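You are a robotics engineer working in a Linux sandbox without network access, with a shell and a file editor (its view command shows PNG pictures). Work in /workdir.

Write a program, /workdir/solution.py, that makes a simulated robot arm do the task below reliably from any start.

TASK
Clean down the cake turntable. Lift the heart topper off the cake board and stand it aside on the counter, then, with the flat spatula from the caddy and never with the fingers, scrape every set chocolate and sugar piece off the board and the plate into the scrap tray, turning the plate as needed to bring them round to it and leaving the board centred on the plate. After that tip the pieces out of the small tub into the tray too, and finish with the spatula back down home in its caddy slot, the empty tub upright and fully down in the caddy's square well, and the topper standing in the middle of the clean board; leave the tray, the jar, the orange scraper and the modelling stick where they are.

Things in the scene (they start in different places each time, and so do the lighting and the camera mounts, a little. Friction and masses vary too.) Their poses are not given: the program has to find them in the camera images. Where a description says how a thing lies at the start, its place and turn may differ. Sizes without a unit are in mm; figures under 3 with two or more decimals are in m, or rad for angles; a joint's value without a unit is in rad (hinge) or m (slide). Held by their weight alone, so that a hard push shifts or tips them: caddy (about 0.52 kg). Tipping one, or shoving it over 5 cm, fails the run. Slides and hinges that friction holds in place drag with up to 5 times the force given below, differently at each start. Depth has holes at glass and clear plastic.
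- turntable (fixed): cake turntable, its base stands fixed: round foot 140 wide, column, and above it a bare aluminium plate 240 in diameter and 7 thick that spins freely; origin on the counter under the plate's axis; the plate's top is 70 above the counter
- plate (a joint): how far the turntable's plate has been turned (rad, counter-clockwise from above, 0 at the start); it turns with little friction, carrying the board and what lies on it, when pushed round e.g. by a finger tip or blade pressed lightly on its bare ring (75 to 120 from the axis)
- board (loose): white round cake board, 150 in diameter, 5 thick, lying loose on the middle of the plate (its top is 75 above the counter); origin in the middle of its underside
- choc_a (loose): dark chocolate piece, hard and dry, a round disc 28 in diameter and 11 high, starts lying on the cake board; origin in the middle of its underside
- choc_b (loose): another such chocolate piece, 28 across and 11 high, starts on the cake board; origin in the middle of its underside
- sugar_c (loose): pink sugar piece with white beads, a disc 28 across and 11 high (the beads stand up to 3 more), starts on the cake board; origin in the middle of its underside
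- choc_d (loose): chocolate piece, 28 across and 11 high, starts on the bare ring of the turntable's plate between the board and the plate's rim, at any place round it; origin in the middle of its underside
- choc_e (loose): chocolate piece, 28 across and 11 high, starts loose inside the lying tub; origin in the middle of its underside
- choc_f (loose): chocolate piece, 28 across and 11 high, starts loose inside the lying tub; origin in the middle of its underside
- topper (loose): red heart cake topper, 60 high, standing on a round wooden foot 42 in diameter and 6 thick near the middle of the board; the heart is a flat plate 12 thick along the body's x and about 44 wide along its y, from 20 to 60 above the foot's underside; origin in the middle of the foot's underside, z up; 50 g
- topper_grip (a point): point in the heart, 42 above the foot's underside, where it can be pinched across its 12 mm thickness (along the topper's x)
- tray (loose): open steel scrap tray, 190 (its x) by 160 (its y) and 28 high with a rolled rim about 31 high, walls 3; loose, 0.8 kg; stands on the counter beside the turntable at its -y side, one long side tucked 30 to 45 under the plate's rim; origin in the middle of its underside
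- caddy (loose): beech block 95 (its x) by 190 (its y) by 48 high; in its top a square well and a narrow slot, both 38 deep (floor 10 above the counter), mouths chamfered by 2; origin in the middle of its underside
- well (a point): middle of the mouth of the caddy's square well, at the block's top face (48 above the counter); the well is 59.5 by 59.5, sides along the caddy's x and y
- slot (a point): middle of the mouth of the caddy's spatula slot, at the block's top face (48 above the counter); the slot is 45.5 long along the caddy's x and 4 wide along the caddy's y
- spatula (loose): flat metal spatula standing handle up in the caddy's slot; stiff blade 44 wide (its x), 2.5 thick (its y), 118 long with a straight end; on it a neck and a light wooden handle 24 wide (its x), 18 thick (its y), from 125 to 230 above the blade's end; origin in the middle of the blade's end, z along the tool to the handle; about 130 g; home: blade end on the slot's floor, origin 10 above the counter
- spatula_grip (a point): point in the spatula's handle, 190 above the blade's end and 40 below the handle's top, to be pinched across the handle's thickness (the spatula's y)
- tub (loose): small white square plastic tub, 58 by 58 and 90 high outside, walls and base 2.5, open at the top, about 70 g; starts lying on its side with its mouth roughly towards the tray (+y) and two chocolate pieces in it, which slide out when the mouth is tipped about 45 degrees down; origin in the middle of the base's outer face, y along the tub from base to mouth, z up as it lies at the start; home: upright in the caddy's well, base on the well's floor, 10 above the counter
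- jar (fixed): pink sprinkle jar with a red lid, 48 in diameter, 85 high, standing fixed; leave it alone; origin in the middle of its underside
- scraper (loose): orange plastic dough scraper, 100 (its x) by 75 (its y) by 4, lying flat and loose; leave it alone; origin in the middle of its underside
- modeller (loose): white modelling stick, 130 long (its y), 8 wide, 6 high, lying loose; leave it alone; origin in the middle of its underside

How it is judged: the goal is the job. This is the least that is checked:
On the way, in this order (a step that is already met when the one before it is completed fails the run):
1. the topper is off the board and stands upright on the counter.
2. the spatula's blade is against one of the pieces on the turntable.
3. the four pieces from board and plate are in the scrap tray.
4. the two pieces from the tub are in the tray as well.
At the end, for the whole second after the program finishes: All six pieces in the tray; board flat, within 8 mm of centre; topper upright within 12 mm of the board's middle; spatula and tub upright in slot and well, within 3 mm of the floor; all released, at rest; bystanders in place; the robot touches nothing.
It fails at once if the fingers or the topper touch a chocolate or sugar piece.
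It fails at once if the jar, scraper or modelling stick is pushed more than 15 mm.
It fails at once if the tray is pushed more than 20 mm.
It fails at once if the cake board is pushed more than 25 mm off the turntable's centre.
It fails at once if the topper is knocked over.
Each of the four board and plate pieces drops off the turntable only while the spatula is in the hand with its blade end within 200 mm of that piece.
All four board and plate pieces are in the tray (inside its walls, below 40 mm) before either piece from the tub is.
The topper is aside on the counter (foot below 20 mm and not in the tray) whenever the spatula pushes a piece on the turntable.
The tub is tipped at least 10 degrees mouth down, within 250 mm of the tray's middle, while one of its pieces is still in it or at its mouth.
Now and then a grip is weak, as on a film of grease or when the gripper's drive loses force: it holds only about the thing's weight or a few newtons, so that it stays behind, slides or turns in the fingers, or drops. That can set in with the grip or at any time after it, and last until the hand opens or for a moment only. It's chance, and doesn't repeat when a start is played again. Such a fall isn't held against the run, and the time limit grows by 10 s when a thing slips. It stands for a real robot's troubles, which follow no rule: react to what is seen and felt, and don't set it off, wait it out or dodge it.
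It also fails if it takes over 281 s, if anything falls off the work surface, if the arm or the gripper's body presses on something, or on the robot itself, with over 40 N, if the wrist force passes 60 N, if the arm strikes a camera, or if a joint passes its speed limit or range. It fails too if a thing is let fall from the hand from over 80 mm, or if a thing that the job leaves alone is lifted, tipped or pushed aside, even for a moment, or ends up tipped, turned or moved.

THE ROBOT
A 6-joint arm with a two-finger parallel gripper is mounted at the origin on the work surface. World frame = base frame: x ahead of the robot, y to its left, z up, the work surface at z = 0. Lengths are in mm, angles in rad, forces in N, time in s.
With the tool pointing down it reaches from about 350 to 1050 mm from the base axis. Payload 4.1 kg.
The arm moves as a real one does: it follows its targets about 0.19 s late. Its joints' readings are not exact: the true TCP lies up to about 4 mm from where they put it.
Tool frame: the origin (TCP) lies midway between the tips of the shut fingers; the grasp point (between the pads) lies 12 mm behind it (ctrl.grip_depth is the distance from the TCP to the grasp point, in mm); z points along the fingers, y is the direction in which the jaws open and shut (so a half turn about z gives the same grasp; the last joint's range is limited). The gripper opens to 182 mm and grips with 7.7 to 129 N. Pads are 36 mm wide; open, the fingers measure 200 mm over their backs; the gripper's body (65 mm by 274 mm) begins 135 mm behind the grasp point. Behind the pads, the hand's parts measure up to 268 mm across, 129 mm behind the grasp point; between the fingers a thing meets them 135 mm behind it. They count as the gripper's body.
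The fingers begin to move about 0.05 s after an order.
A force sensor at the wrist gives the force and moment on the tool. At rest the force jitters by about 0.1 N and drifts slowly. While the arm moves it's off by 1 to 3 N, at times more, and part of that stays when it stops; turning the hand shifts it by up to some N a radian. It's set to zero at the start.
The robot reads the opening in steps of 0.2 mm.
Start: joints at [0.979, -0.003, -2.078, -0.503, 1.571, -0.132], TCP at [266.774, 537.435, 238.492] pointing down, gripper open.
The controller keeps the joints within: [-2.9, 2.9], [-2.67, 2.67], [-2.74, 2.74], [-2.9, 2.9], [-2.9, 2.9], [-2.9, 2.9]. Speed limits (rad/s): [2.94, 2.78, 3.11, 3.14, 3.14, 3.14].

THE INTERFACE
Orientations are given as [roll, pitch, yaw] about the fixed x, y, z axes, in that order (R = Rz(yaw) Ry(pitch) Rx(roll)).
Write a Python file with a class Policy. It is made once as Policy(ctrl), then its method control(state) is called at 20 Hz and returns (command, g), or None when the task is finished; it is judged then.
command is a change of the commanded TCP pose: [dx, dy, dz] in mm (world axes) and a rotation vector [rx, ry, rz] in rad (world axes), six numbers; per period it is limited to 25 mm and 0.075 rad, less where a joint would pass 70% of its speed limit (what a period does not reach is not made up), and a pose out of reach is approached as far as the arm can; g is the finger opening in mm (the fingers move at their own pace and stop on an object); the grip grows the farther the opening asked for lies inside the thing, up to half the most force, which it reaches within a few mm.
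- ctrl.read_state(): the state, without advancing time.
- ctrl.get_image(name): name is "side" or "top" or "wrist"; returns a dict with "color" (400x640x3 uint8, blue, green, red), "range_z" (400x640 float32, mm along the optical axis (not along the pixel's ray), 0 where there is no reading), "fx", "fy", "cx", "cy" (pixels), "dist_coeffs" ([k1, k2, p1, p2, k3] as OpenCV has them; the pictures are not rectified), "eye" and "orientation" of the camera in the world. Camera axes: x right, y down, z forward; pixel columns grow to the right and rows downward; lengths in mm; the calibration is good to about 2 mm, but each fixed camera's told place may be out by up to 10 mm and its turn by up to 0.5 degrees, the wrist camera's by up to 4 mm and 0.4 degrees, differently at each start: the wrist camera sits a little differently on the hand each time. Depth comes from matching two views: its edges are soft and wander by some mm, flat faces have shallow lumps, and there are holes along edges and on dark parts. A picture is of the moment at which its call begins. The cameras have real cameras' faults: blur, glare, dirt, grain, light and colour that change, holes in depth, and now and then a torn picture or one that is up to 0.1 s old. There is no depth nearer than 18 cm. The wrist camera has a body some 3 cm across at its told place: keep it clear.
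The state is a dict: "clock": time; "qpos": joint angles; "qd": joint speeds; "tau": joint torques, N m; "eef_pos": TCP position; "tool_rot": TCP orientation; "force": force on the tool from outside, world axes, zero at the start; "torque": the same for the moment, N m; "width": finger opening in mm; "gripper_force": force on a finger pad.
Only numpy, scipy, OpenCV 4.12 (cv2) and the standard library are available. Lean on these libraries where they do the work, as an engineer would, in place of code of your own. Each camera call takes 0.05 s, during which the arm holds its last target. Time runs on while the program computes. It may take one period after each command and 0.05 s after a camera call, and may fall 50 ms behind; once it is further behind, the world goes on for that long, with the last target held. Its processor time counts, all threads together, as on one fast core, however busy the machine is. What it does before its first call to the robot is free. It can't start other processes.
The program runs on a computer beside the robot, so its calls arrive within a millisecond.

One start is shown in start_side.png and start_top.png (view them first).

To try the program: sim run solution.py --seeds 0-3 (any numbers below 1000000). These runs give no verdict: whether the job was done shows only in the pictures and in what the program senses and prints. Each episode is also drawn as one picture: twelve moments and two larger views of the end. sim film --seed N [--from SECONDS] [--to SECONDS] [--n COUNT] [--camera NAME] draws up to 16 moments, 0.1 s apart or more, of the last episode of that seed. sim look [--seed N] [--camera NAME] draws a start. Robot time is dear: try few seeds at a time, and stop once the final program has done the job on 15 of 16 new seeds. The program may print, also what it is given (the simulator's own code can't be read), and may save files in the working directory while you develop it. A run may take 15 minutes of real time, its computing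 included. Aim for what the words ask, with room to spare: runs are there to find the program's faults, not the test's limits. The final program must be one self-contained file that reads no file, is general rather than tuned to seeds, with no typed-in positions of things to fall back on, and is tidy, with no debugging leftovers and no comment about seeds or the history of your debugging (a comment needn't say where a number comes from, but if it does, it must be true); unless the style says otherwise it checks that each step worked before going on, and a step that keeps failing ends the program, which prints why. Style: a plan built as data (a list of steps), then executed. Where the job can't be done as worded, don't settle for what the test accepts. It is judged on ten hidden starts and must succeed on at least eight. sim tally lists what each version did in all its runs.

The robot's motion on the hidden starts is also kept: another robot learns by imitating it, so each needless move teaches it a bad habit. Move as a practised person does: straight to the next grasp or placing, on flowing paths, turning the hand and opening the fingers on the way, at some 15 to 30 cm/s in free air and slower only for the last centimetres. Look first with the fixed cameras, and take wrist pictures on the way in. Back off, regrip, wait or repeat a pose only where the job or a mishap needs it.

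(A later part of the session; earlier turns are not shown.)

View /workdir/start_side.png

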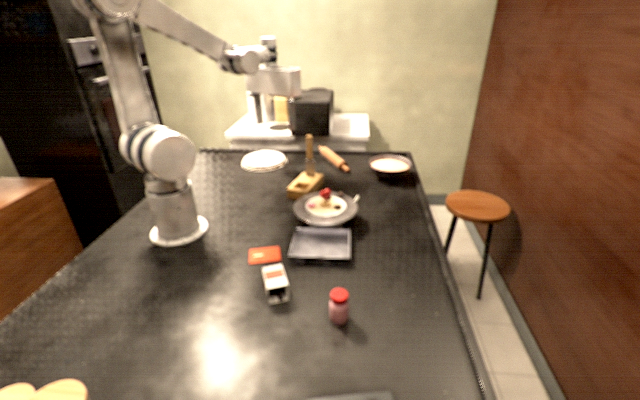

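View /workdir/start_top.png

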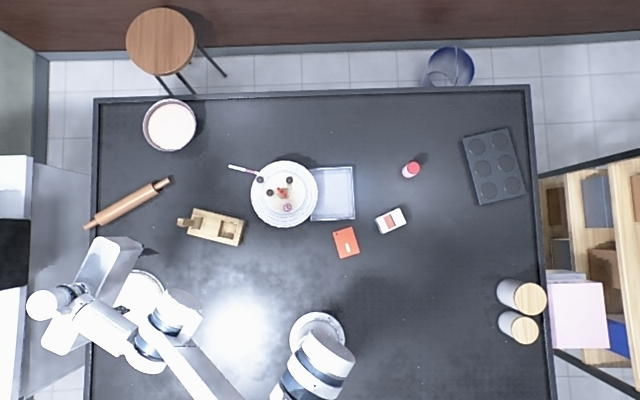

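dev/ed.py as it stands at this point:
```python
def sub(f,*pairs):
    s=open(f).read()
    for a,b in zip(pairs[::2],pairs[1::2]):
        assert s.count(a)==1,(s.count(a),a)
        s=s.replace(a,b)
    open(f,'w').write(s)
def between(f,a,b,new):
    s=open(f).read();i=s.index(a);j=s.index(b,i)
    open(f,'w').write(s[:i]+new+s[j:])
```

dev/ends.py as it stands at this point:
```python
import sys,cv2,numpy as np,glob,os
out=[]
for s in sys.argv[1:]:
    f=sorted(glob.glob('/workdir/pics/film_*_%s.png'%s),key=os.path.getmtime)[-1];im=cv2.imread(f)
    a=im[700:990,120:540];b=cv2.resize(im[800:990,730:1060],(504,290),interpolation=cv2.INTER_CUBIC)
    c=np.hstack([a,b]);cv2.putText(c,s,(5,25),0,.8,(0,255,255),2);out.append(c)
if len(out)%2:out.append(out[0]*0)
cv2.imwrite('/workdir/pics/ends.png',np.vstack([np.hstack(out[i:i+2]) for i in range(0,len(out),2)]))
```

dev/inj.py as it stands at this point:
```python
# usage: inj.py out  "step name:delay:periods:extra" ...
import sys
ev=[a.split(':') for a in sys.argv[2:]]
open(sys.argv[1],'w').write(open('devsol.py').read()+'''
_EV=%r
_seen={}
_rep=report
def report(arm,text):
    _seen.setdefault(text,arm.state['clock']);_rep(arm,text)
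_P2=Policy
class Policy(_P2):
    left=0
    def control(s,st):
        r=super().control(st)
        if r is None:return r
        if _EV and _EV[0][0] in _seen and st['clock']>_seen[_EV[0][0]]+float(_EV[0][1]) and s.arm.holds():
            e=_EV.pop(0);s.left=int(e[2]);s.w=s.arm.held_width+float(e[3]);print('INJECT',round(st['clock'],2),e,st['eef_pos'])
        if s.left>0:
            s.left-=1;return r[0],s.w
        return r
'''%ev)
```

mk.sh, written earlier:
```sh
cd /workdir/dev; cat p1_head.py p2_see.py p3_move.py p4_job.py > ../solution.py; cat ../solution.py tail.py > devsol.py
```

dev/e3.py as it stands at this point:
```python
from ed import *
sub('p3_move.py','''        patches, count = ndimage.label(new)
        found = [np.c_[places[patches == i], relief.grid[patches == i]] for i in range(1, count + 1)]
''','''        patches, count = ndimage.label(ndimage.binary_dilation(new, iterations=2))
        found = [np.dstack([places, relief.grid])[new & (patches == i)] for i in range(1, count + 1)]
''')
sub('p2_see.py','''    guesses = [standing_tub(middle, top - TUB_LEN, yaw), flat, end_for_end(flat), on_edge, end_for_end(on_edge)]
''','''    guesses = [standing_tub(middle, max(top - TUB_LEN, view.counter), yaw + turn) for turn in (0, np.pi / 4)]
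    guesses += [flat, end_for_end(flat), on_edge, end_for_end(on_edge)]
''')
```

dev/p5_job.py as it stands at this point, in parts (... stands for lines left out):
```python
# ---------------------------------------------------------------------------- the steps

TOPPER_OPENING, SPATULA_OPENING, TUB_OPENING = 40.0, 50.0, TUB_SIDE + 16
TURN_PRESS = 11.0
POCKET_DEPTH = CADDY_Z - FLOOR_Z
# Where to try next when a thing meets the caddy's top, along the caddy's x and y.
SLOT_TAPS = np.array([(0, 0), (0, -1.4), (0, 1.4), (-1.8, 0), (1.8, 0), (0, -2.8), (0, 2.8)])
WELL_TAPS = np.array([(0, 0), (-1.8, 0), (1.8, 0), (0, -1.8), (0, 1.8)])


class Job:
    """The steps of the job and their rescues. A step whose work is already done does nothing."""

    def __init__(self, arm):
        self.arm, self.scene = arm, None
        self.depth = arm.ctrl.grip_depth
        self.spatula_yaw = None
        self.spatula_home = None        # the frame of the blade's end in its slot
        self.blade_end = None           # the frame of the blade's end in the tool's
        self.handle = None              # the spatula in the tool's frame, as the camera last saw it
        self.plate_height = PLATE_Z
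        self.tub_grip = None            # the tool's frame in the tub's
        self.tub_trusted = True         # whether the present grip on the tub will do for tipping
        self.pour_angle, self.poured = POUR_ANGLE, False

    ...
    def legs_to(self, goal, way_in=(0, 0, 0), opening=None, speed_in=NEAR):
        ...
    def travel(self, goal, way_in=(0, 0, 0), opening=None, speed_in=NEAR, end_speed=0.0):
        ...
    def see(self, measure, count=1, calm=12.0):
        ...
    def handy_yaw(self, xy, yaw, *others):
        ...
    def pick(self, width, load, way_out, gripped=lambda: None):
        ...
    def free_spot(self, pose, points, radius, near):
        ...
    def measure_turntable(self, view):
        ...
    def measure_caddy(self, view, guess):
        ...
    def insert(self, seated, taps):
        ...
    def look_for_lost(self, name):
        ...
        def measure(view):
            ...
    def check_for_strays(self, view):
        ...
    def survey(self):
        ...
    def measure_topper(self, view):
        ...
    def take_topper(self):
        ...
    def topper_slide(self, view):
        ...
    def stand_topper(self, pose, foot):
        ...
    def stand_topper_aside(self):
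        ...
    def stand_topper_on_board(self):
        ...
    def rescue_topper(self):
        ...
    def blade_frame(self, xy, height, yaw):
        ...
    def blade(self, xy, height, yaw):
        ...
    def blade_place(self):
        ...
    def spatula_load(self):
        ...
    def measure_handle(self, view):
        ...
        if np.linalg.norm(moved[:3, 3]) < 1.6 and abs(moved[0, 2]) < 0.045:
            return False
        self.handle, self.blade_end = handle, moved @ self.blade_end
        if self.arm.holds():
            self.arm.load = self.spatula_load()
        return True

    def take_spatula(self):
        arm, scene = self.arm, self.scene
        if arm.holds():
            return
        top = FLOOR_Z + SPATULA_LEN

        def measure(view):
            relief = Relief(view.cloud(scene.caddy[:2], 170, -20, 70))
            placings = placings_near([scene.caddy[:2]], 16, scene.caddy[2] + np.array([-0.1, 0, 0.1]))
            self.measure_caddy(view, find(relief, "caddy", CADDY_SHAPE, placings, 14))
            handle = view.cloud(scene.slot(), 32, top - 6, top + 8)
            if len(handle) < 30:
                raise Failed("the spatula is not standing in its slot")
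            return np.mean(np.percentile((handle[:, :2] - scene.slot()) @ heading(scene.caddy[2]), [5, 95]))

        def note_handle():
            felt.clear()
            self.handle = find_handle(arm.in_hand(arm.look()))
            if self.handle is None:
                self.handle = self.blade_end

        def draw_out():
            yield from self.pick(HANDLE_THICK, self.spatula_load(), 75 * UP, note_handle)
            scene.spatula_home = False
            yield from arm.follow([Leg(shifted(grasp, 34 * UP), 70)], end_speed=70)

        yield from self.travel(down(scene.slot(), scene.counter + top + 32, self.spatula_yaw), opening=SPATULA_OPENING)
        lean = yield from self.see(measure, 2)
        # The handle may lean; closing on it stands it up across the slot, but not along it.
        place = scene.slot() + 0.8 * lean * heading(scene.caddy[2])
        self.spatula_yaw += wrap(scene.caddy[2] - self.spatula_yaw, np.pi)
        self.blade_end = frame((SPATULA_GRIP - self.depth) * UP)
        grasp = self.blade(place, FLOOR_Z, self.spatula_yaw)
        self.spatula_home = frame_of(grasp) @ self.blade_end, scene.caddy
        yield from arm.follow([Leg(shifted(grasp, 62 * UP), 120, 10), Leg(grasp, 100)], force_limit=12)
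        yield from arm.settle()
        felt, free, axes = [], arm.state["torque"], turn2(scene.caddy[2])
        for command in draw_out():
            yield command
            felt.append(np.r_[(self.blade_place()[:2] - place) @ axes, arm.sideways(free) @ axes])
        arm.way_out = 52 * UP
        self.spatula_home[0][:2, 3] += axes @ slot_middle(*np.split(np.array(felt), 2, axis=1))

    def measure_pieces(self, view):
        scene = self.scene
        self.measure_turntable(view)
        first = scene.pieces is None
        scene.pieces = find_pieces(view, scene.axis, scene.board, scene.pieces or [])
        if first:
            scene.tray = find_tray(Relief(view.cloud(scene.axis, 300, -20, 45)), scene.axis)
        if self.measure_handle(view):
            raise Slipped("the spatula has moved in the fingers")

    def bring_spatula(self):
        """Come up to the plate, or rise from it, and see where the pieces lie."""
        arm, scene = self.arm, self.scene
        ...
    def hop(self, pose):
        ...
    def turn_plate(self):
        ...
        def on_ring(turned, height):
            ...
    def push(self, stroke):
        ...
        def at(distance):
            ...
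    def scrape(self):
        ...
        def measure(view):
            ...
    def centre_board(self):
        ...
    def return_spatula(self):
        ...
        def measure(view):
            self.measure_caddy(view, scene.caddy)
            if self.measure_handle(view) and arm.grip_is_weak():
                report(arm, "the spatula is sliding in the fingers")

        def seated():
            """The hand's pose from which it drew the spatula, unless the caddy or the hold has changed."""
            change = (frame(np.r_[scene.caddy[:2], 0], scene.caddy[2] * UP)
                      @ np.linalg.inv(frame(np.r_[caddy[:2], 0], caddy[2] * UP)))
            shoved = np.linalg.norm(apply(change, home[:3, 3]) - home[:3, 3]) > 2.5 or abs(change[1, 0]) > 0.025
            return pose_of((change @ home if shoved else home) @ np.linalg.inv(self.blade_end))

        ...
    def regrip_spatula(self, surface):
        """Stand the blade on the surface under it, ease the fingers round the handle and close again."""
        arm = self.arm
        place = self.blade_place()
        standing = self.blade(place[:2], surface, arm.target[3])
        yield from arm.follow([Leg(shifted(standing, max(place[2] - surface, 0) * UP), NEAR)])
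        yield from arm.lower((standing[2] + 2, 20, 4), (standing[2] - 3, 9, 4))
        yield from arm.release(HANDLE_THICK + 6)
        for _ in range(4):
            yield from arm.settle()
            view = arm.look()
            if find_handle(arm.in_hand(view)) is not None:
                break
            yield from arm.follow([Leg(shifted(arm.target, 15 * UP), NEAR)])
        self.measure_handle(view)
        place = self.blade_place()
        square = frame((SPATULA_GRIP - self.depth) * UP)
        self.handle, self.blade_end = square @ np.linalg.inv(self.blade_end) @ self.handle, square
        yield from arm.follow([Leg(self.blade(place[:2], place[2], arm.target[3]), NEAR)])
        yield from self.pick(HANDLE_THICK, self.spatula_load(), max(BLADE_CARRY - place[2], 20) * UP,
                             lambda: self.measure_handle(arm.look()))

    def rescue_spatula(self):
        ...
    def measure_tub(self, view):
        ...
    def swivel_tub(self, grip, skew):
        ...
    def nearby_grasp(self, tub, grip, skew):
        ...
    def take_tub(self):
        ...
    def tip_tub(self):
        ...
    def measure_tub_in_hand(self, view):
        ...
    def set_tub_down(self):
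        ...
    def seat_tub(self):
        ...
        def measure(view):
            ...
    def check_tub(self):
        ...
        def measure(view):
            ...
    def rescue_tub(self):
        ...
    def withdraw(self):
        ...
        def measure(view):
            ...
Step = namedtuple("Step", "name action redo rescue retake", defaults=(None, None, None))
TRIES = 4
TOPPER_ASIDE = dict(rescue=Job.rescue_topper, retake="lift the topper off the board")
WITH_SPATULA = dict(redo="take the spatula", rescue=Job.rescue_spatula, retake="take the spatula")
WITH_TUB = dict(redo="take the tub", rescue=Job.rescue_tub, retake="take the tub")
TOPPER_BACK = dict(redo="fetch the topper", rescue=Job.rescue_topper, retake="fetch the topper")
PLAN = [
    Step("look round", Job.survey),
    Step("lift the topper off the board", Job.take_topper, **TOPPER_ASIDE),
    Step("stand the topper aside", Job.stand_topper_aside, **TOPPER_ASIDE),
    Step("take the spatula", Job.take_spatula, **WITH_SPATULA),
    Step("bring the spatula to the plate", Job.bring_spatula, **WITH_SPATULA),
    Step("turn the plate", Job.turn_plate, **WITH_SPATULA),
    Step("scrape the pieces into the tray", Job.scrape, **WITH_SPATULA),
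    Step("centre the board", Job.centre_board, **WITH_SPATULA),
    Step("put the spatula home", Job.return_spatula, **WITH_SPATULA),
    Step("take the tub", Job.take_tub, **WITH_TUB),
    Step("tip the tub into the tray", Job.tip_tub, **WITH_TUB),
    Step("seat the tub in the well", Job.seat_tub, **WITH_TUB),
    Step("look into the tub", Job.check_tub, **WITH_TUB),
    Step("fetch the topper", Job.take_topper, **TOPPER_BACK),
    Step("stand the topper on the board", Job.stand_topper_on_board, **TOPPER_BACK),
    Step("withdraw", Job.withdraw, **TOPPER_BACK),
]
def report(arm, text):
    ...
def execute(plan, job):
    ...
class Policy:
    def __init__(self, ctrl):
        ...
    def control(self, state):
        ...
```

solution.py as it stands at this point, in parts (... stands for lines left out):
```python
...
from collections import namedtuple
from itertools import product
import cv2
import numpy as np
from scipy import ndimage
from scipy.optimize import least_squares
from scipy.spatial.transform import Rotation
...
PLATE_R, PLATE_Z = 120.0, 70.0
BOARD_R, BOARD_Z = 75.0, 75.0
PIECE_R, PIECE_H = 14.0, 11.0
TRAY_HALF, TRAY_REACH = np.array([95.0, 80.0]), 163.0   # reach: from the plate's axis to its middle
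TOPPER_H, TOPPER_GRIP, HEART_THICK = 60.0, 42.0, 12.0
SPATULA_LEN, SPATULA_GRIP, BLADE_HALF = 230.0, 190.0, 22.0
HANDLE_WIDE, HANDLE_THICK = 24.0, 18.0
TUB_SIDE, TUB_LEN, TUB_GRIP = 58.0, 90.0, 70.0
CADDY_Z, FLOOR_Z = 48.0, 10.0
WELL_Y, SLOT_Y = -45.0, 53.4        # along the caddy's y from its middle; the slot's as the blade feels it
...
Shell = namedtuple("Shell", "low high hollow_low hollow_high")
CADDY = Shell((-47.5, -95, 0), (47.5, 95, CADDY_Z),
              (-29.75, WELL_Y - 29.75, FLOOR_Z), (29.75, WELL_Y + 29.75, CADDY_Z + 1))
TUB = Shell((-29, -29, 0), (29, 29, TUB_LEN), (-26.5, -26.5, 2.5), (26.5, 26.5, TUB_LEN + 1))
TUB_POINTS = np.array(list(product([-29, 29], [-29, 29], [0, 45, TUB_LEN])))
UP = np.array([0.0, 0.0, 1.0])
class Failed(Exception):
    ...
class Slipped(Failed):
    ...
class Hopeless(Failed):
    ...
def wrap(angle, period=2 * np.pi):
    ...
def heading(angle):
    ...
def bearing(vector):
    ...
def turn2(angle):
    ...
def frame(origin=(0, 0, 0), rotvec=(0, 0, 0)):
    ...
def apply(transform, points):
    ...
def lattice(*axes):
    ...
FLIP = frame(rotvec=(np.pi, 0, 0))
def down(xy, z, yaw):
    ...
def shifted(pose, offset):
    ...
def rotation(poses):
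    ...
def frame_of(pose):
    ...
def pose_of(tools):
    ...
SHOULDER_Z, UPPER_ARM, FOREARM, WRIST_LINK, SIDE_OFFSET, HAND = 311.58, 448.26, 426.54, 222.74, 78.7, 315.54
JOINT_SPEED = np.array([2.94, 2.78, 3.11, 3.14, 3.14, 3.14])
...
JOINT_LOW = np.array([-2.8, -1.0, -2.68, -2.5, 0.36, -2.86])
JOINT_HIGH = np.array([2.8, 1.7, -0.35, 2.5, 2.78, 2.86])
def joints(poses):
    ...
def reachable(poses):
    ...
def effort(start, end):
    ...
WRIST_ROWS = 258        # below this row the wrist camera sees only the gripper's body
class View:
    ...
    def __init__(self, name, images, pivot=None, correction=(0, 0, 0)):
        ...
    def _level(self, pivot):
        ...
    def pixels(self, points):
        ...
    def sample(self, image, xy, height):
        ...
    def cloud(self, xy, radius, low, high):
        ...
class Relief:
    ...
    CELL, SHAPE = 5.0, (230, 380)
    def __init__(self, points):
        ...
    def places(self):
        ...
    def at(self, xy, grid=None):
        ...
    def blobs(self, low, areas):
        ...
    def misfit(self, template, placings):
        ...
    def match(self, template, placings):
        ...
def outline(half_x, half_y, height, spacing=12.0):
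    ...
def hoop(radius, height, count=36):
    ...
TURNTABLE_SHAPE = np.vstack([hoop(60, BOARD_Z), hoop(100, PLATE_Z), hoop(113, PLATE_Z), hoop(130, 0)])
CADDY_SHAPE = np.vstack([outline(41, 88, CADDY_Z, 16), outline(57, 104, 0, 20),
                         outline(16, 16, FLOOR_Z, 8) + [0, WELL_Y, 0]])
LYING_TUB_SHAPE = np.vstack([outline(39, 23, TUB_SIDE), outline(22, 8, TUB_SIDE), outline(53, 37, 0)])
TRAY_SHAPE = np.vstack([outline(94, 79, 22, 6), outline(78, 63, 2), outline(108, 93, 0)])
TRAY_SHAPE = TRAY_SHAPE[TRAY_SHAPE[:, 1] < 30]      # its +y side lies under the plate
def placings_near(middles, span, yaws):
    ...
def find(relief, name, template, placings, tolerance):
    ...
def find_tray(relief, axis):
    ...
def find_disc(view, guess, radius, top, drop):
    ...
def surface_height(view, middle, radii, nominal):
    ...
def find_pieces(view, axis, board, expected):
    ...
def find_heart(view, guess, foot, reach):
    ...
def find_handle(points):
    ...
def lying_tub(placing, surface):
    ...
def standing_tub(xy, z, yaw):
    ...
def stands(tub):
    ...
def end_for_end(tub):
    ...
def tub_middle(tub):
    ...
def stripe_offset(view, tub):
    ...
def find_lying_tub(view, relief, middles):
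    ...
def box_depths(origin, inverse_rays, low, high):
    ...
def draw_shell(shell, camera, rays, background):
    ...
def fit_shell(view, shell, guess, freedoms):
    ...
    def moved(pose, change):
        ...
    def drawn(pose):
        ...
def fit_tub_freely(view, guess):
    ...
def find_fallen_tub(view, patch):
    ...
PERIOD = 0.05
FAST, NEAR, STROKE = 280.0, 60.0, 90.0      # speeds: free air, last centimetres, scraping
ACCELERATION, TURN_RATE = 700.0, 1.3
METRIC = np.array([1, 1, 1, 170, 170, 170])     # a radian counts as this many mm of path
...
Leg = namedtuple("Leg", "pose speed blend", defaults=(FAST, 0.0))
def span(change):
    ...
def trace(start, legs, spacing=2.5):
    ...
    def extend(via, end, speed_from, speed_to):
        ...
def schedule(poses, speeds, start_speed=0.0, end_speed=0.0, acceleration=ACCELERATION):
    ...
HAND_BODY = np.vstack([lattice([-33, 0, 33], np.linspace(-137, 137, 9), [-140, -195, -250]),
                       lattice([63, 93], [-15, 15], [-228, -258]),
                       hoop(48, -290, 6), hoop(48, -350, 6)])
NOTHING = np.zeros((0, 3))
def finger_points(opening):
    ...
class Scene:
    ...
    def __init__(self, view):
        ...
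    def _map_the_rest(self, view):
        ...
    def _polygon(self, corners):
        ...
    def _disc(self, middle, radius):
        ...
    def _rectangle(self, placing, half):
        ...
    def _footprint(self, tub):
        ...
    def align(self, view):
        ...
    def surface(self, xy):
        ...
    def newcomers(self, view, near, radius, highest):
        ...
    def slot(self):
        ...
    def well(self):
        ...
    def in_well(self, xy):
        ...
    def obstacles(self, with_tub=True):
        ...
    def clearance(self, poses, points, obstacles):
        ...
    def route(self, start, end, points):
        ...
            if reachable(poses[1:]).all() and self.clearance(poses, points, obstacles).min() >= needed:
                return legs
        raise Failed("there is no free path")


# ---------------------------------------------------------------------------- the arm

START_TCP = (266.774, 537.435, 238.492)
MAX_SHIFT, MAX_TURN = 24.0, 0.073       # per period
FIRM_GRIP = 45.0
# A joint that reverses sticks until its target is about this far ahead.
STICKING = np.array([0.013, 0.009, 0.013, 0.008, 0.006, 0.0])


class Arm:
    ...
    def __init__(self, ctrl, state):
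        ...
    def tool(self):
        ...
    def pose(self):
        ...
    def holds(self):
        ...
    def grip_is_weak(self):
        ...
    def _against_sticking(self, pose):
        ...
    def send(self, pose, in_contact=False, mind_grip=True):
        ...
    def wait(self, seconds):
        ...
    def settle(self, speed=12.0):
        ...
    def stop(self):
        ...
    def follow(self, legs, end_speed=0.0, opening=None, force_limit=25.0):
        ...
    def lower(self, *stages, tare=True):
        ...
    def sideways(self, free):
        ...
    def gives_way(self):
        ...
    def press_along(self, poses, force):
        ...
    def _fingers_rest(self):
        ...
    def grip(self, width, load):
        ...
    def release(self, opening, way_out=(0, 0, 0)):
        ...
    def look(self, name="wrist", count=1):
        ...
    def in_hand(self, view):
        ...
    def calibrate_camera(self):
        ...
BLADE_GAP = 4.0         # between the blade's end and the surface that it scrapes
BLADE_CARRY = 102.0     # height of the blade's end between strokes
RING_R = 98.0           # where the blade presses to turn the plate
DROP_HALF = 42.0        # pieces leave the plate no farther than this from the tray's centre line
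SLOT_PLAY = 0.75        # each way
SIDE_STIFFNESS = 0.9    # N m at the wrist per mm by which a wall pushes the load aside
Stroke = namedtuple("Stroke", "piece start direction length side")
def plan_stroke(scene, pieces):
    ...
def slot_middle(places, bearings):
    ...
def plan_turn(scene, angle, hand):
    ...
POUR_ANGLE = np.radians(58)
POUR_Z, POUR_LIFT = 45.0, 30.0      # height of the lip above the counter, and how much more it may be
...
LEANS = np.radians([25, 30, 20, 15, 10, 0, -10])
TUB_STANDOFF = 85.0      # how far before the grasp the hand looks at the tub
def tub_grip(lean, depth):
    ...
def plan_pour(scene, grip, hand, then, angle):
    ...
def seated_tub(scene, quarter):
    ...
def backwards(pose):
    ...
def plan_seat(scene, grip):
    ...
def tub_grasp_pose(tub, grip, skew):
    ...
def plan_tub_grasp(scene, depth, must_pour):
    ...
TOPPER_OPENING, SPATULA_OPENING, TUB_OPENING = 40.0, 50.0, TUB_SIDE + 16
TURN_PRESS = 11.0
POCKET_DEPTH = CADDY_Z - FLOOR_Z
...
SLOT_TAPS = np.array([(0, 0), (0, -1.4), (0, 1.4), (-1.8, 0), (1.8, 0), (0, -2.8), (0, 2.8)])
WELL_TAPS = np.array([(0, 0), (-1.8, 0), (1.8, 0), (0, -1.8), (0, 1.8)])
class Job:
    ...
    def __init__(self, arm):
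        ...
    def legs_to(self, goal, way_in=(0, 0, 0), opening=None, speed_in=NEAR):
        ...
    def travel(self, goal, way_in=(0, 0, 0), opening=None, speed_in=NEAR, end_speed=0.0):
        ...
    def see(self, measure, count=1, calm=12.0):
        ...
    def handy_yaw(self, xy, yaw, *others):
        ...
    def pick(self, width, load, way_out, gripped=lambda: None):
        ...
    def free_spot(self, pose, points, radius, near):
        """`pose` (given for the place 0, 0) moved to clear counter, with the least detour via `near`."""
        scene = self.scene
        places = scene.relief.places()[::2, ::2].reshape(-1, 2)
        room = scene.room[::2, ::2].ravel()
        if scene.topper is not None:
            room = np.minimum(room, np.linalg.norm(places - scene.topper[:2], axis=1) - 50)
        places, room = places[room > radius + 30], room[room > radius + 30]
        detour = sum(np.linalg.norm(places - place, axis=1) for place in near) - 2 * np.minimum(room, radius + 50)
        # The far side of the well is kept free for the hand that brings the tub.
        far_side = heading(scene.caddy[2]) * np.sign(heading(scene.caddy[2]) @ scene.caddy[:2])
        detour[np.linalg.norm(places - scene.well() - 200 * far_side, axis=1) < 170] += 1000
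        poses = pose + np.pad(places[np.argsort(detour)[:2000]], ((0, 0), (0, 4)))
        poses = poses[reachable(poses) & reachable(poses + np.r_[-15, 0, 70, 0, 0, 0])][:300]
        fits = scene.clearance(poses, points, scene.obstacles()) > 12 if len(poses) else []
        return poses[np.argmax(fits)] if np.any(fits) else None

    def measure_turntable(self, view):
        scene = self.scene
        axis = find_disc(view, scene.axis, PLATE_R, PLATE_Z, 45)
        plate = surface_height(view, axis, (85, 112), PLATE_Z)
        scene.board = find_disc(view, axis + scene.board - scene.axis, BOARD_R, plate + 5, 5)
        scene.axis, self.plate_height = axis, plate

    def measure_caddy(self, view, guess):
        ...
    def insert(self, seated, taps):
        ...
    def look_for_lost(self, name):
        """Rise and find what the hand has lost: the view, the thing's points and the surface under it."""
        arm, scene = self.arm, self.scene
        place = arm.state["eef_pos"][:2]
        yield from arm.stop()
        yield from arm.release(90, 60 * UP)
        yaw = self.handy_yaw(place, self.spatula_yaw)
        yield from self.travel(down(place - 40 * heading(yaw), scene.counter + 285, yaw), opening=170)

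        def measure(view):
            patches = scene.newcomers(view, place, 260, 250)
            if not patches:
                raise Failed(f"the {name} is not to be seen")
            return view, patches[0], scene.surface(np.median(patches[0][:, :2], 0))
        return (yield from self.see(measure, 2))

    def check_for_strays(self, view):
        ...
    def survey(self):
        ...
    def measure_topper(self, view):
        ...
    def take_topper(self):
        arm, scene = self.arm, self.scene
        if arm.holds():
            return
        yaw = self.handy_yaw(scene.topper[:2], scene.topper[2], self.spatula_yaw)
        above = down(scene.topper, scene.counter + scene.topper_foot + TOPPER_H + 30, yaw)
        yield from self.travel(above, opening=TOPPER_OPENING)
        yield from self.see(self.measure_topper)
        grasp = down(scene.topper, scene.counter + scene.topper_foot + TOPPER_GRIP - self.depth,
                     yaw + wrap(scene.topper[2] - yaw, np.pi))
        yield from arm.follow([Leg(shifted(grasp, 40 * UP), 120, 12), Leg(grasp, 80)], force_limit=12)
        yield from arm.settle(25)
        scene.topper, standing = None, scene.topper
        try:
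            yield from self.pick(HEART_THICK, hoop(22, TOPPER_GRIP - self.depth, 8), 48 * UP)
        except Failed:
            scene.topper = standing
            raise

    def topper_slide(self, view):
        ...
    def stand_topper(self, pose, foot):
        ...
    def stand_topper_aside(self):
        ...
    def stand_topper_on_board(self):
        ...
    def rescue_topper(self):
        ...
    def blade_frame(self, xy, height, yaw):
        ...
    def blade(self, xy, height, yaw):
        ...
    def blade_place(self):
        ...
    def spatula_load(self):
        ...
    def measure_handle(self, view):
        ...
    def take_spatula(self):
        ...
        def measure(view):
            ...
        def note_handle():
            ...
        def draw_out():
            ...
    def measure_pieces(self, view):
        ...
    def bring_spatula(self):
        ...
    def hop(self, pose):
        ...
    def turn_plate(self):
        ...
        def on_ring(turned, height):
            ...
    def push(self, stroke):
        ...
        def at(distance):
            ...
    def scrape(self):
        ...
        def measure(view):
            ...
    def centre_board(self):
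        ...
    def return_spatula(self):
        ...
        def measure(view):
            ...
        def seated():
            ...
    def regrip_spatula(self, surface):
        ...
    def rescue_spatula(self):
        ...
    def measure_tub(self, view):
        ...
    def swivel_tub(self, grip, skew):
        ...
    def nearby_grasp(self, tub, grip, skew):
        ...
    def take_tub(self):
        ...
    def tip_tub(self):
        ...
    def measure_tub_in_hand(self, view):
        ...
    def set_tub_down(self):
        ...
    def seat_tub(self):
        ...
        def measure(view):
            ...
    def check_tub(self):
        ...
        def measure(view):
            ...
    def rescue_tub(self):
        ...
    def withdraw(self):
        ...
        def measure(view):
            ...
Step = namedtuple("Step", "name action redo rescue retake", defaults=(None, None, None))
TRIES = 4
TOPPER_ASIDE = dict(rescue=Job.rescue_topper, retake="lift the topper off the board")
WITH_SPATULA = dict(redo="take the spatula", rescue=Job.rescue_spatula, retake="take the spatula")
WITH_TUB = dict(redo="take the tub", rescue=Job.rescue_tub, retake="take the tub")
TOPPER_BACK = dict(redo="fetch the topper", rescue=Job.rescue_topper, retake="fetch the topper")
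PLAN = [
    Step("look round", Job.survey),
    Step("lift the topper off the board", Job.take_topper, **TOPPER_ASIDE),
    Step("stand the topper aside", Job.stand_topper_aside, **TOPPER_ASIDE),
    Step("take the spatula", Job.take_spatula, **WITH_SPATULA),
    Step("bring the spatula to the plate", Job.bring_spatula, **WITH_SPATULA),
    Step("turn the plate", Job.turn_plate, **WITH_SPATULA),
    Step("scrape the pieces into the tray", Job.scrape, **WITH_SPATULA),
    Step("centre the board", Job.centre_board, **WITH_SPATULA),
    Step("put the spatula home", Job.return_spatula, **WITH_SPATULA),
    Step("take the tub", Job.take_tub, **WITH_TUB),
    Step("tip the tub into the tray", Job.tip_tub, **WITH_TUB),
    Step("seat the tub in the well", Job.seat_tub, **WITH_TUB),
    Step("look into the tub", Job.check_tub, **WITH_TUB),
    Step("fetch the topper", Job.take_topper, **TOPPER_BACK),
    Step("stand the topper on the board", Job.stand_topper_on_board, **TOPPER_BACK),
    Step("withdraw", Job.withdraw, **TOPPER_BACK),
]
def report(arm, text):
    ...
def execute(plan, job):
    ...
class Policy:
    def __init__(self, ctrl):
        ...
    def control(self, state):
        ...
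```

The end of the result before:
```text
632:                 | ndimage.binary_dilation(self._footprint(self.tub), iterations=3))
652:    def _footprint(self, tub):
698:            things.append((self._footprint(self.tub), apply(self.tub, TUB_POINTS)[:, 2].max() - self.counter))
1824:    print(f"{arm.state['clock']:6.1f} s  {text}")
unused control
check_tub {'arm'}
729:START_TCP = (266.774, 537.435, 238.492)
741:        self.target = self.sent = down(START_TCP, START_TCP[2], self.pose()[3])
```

```bash
cd /workdir/dev; cat > e6.py <<'EOF'
from ed import *
sub('p3_move.py','START_TCP = (266.774, 537.435, 238.492)','START_TCP = (266.774, 537.435, 238.492)     # as commanded; commands are changes to it')
sub('p5_job.py','''floor."""
        arm, scene = self.arm, self.scene

        def measure(view):
            self.measure_caddy(view, scene.caddy)
            inside''','''floor."""
        scene = self.scene

        def measure(view):
            self.measure_caddy(view, scene.caddy)
            inside''')
EOF
python e6.py; sh mk.sh; cd ..; python -c "import solution"; grep -n -B3 "^# -----" solution.py | grep -v "^--" | head -80; sim run solution.py --seeds 16-19 2>&1 | grep -v -E "s  (look round|lift the|stand the|take the sp|bring the|turn the|scrape|centre the|look into|fetch|withdraw)"; cd dev; python ends.py 16 17 18 19
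```

View /workdir/pics/ends.png

```text
13-from scipy.optimize import least_squares
14-from scipy.spatial.transform import Rotation
15-
16:# ---------------------------------------------------------------------------- the things' sizes
49-    """Something has happened that trying again cannot mend."""
50-
51-
52:# ---------------------------------------------------------------------------- geometry
119-    return poses.reshape(*np.shape(tools)[:-2], 6)
120-
121-
122:# ---------------------------------------------------------------------------- the arm's kinematics
159-    return np.abs(joints(end) - joints(start)) @ [1.0, 1.0, 1.0, 0.7, 0.7, 0.6]
160-
161-
162:# ---------------------------------------------------------------------------- pictures
515-    tub = max((tub @ frame(rotvec=quarter * np.pi / 2 * UP) for quarter in range(4)), key=lambda way: way[2, 0])
516-    return tub if stands(tub) or stripe_offset(view, tub) > -6 else end_for_end(tub)
517-
518:# ---------------------------------------------------------------------------- paths
584-    return poses[i] + change[i] * (covered / length[i])[:, None]
585-
586-
587:# ---------------------------------------------------------------------------- what is where
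724-        raise Failed("there is no free path")
725-
726-
727:# ---------------------------------------------------------------------------- the arm
913-        self.camera_offset[1] = -np.mean([np.median(pad[:, 1]) for pad in pads])
914-
915-
916:# ---------------------------------------------------------------------------- planning the strokes
982-    return min((o for o, ok in zip(options, fit) if ok), key=lambda o: span(o[2] - hand) + span(then - o[3]))[:2]
983-
984-
985:# ---------------------------------------------------------------------------- planning with the tub
1086-    return fallback
1087-
1088-
1089:# ---------------------------------------------------------------------------- the steps
1788-                    f"topper {off_centre:.1f} mm off the board's")
1789-
1790-
1791:# ---------------------------------------------------------------------------- the plan
seed 16: ran (115.91 s, 0.06 s of it while the program computed)
  peaks (forces smoothed over 0.04 s; joint_speed as a share of its limit): {'wrist_N': 19.37, 'joint_speed': 0.55}
  printed:
      15.6 s  could not bring the spatula to the plate: the grip has gone weak
      24.1 s  could not bring the spatula to the plate: the grip has gone weak
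      51.3 s  put the spatula home
      56.2 s  it has met the caddy's rim; trying beside it
      58.3 s  it has met the caddy's rim; trying beside it
      59.9 s  it has met the caddy's rim; trying beside it
      61.6 s  it has met the caddy's rim; trying beside it
      63.2 s  it has met the caddy's rim; trying beside it
      64.8 s  it has met the caddy's rim; trying beside it
      66.4 s  could not put the spatula home: it does not go into the caddy
      66.4 s  put the spatula home
      69.1 s  it has met the caddy's rim; trying beside it
      71.2 s  it has met the caddy's rim; trying beside it
      72.9 s  it has met the caddy's rim; trying beside it
      74.5 s  it has met the caddy's rim; trying beside it
      76.2 s  it has met the caddy's rim; trying beside it
      77.8 s  it has met the caddy's rim; trying beside it
      79.4 s  could not put the spatula home: it does not go into the caddy
      79.4 s  put the spatula home
      84.7 s  take the tub
      91.8 s  tip the tub into the tray
      97.4 s  seat the tub in the well
     114.6 s  board 3.1 mm off the plate's centre, topper 1.9 mm off the board's
     114.6 s  done
seed 17: ran (73.79 s, 0.14 s of it while the program computed)
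  peaks (forces smoothed over 0.04 s; joint_speed as a share of its limit): {'wrist_N': 29.1, 'joint_speed': 0.55}
  printed:
      37.1 s  put the spatula home
      43.6 s  take the tub
      50.7 s  tip the tub into the tray
      55.6 s  seat the tub in the well
      72.4 s  board 0.7 mm off the plate's centre, topper 0.7 mm off the board's
      72.4 s  done
seed 18: ran (74.11 s, 0.16 s of it while the program computed)
  peaks (forces smoothed over 0.04 s; joint_speed as a share of its limit): {'wrist_N': 25.87, 'joint_speed': 0.53}
  printed:
      36.1 s  put the spatula home
      42.8 s  take the tub
      49.7 s  tip the tub into the tray
      55.4 s  seat the tub in the well
      72.8 s  board 0.9 mm off the plate's centre, topper 1.8 mm off the board's
      72.8 s  done
seed 19: ran (71.71 s, 0.16 s of it while the program computed)
  peaks (forces smoothed over 0.04 s; joint_speed as a share of its limit): {'wrist_N': 28.73, 'joint_speed': 0.51}
  printed:
      35.8 s  put the spatula home
      42.5 s  take the tub
      49.1 s  tip the tub into the tray
      52.9 s  seat the tub in the well
      70.4 s  board 1.0 mm off the plate's centre, topper 1.2 mm off the board's
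      70.4 s  done
seed 16 drawn, picture: /workdir/pics/film_38_16.png
seed 17 drawn, picture: /workdir/pics/film_38_17.png
seed 18 drawn, picture: /workdir/pics/film_38_18.png
seed 19 drawn, picture: /workdir/pics/film_38_19.png
4 run
```

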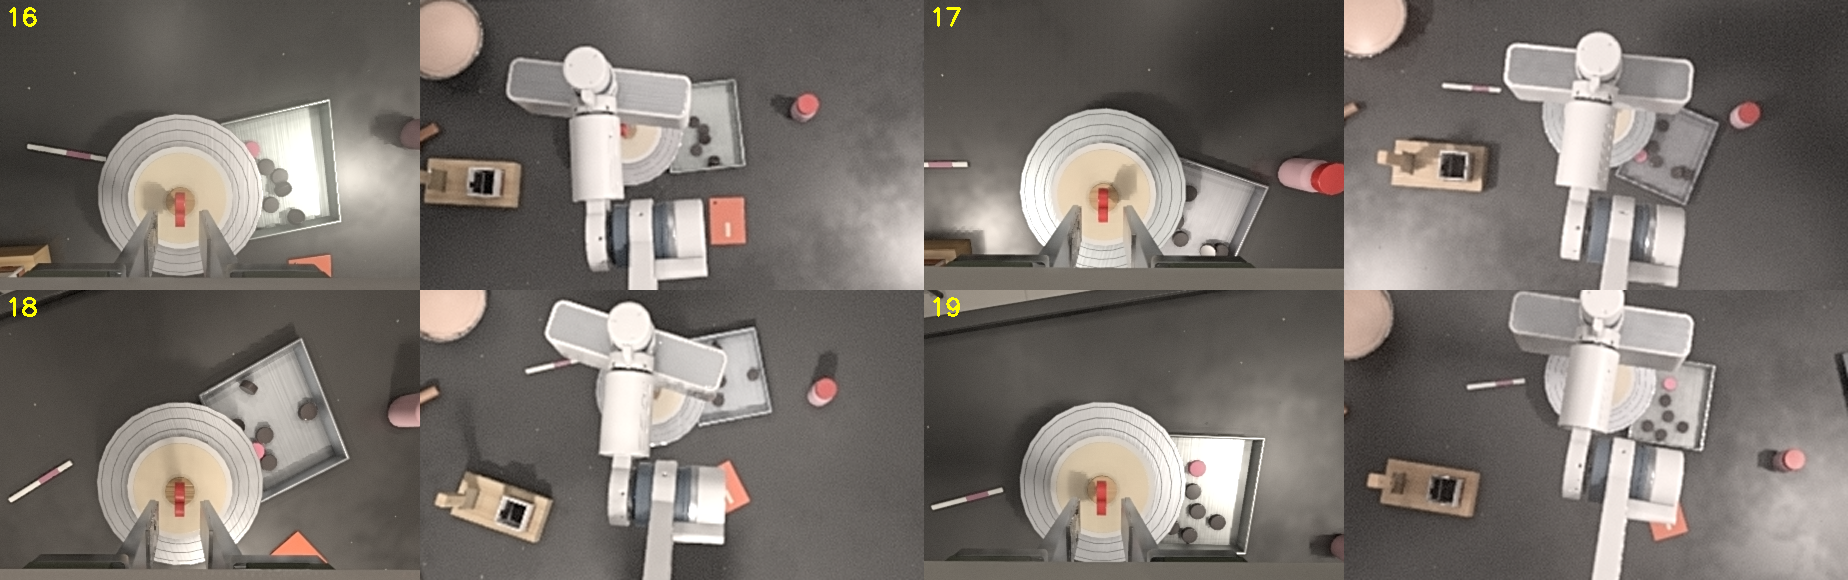

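```bash
cd /workdir; sim film --seed 16 --from 113 --to 115 --n 1 --camera side; cd dev; cat > e7.py <<'EOF'
from ed import *
sub('p2_see.py','''end_for_end(tub)

''' if False else '''stripe_offset(view, tub) > -6 else end_for_end(tub)
''','''stripe_offset(view, tub) > -6 else end_for_end(tub)

''')
sub('p5_job.py',
'''SLOT_TAPS = np.array([(0, 0), (0, -1.4), (0, 1.4), (-1.8, 0), (1.8, 0), (0, -2.8), (0, 2.8)])''',
'''SLOT_TAPS = np.array(sorted(product((0, -2.2, 2.2), (0, -1.4, 1.4, -2.8, 2.8)), key=np.linalg.norm))''',
'''        self.handle = None              # the spatula in the tool's frame, as the camera last saw it
''','''        self.handle = None              # the spatula in the tool's frame, as the camera last saw it
        self.square_hold = frame((SPATULA_GRIP - self.depth) * UP)      # blade_end as it is meant to be
        self.square_handle = None       # the camera's view of the spatula so held
''',
'''    def take_spatula(self):''','''    def measure_standing_handle(self, view):
        """Follow the spatula while it stands on its blade's end: it is upright, so only its place counts."""
        handle = find_handle(self.arm.in_hand(view))
        if handle is None:
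            raise Failed("the spatula's handle is not to be seen")
        mark = (HANDLE_WIDE / 2, 0, 25 - SPATULA_LEN)
        shift = frame(apply(handle, mark) - apply(self.square_handle, mark))
        self.handle, self.blade_end = shift @ self.square_handle, shift @ self.square_hold

    def take_spatula(self):''',
'''            self.handle = find_handle(arm.in_hand(arm.look()))
            if self.handle is None:
                self.handle = self.blade_end
''','''            handle = find_handle(arm.in_hand(arm.look()))
            self.handle = self.square_handle = self.square_hold if handle is None else handle
''',
'''        self.blade_end = frame((SPATULA_GRIP - self.depth) * UP)
        grasp''','''        self.blade_end = self.square_hold
        grasp''',
'''        self.measure_handle(view)
        place = self.blade_place()
        square = frame((SPATULA_GRIP - self.depth) * UP)
        self.handle, self.blade_end = square @ np.linalg.inv(self.blade_end) @ self.handle, square
        yield from arm.follow([Leg(self.blade(place[:2], place[2], arm.target[3]), NEAR)])
''','''        self.measure_standing_handle(view)
        place = self.blade_place()
        self.blade_end = self.square_hold
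        yield from arm.follow([Leg(self.blade(place[:2], place[2], arm.target[3]), NEAR)])
        yield from arm.settle()
''',
'lambda: self.measure_handle(arm.look()))','lambda: self.measure_standing_handle(arm.look(count=2)))',
'home[:3, 3]) > 2.5 or','home[:3, 3]) > 1.4 or')
EOF
python e7.py; sh mk.sh; for k in 1 2; do
if [ $k = 1 ]; then python inj.py i$k.py "bring the spatula to the plate:1.0:1:0.1"; else python inj.py i$k.py "scrape the pieces into the tray:4.0:1:0.1"; fi
cat >> i$k.py <<'EOF'
_m=Job.measure_standing_handle
def m(s,v):
    _m(s,v);print('standing',s.blade_end[:3,3],find_handle(s.arm.in_hand(v))[0,2]*57.3,s.square_handle[0,2]*57.3)
Job.measure_standing_handle=m
_g=Arm.gives_way
def g(s):
    r=yield from _g(s);print('gives',r,s.state['eef_pos']);return r
Arm.gives_way=g
del PLAN[9:]
EOF
done; cd ..;  (sim run dev/i1.py --seeds 16-17 > dev/o1.txt 2>&1 &  sim run dev/i2.py --seeds 18-19 > dev/o2.txt 2>&1; wait); cat dev/o1.txt dev/o2.txt | grep -v -E "s  (look round|lift the|stand the|take the sp|turn the|scrape|centre the|look into|fetch|withdraw)"
```

```text
picture: /workdir/pics/part_1_16.png
seed 16: ran (49.83 s, 0.23 s of it while the program computed)
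  peaks (forces smoothed over 0.04 s; joint_speed as a share of its limit): {'wrist_N': 20.07, 'joint_speed': 0.48}
  printed:
      14.0 s  bring the spatula to the plate
    INJECT 15.08 ['bring the spatula to the plate', '1.0', '1', '0.1'] [510.41 406.31 282.44]
      15.2 s  could not bring the spatula to the plate: the grip has gone weak
    standing [ -0.98   0.   178.45] 1.0247062077276308 0.2528433841083143
    standing [ -0.59   0.   178.28] 0.4469583534012907 0.2528433841083143
      21.7 s  bring the spatula to the plate
      41.9 s  put the spatula home
      48.4 s  done
    LOG 224888_31427
seed 17: ran (54.07 s, 0.17 s of it while the program computed)
  peaks (forces smoothed over 0.04 s; joint_speed as a share of its limit): {'wrist_N': 29.15, 'joint_speed': 0.48}
  printed:
      13.2 s  the grip has gone weak; gripping again
      14.7 s  bring the spatula to the plate
    INJECT 15.72 ['bring the spatula to the plate', '1.0', '1', '0.1'] [512.32 304.21 285.08]
      15.8 s  could not bring the spatula to the plate: the grip has gone weak
    standing [ -0.3    0.   178.56] 0.1791176970764684 0.4150663705908812
    standing [ -0.1    0.   177.95] -0.03195318921627524 0.4150663705908812
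      22.5 s  bring the spatula to the plate
      46.1 s  put the spatula home
      52.6 s  done
    LOG 224888_31429
seed 16 drawn, picture: /workdir/pics/film_40_16.png
seed 17 drawn, picture: /workdir/pics/film_40_17.png
2 run
seed 18: ran (49.88 s, 0.13 s of it while the program computed)
  peaks (forces smoothed over 0.04 s; joint_speed as a share of its limit): {'wrist_N': 25.58, 'joint_speed': 0.45}
  printed:
       5.6 s  the grip has gone weak; gripping again
      15.4 s  bring the spatula to the plate
    INJECT 28.33 ['scrape the pieces into the tray', '4.0', '1', '0.1'] [632.25  16.73 254.93]
      28.4 s  could not scrape the pieces into the tray: the grip has gone weak
    standing [  2.55   0.   177.85] -0.7287412378907462 -0.03684148575474659
    standing [ -0.34   0.   179.17] -0.9045063778392269 -0.03684148575474659
      31.2 s  bring the spatula to the plate
      41.6 s  put the spatula home
    gives True [369.3  429.74 223.26]
      48.4 s  done
    LOG 224888_31434
seed 19: ran (60.2 s, 0.15 s of it while the program computed)
  peaks (forces smoothed over 0.04 s; joint_speed as a share of its limit): {'wrist_N': 28.93, 'joint_speed': 0.4}
  printed:
       5.9 s  the grip has gone weak; gripping again
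       7.2 s  could not stand the topper aside: the grip has gone weak
       7.6 s  could not stand the topper aside: the fingers have lost hold
      21.8 s  bring the spatula to the plate
    INJECT 33.8 ['scrape the pieces into the tray', '4.0', '1', '0.1'] [655.73 -69.24 253.48]
      33.9 s  could not scrape the pieces into the tray: the grip has gone weak
    standing [  0.13   0.   174.81] 0.08524558771107477 0.26830487810357173
    standing [  0.58   0.   175.89] 0.10816593730353112 0.26830487810357173
      37.0 s  bring the spatula to the plate
      47.9 s  could not scrape the pieces into the tray: a piece lies away from the tray
      47.9 s  bring the spatula to the plate
      52.5 s  could not scrape the pieces into the tray: a piece lies away from the tray
      52.5 s  bring the spatula to the plate
      55.7 s  could not scrape the pieces into the tray: a piece lies away from the tray
      55.7 s  bring the spatula to the plate
      58.8 s  could not scrape the pieces into the tray: a piece lies away from the tray
      58.8 s  giving up
    LOG 224889_31437
seed 18 drawn, picture: /workdir/pics/film_42_18.png
seed 19 drawn, picture: /workdir/pics/film_42_19.png
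2 run
```

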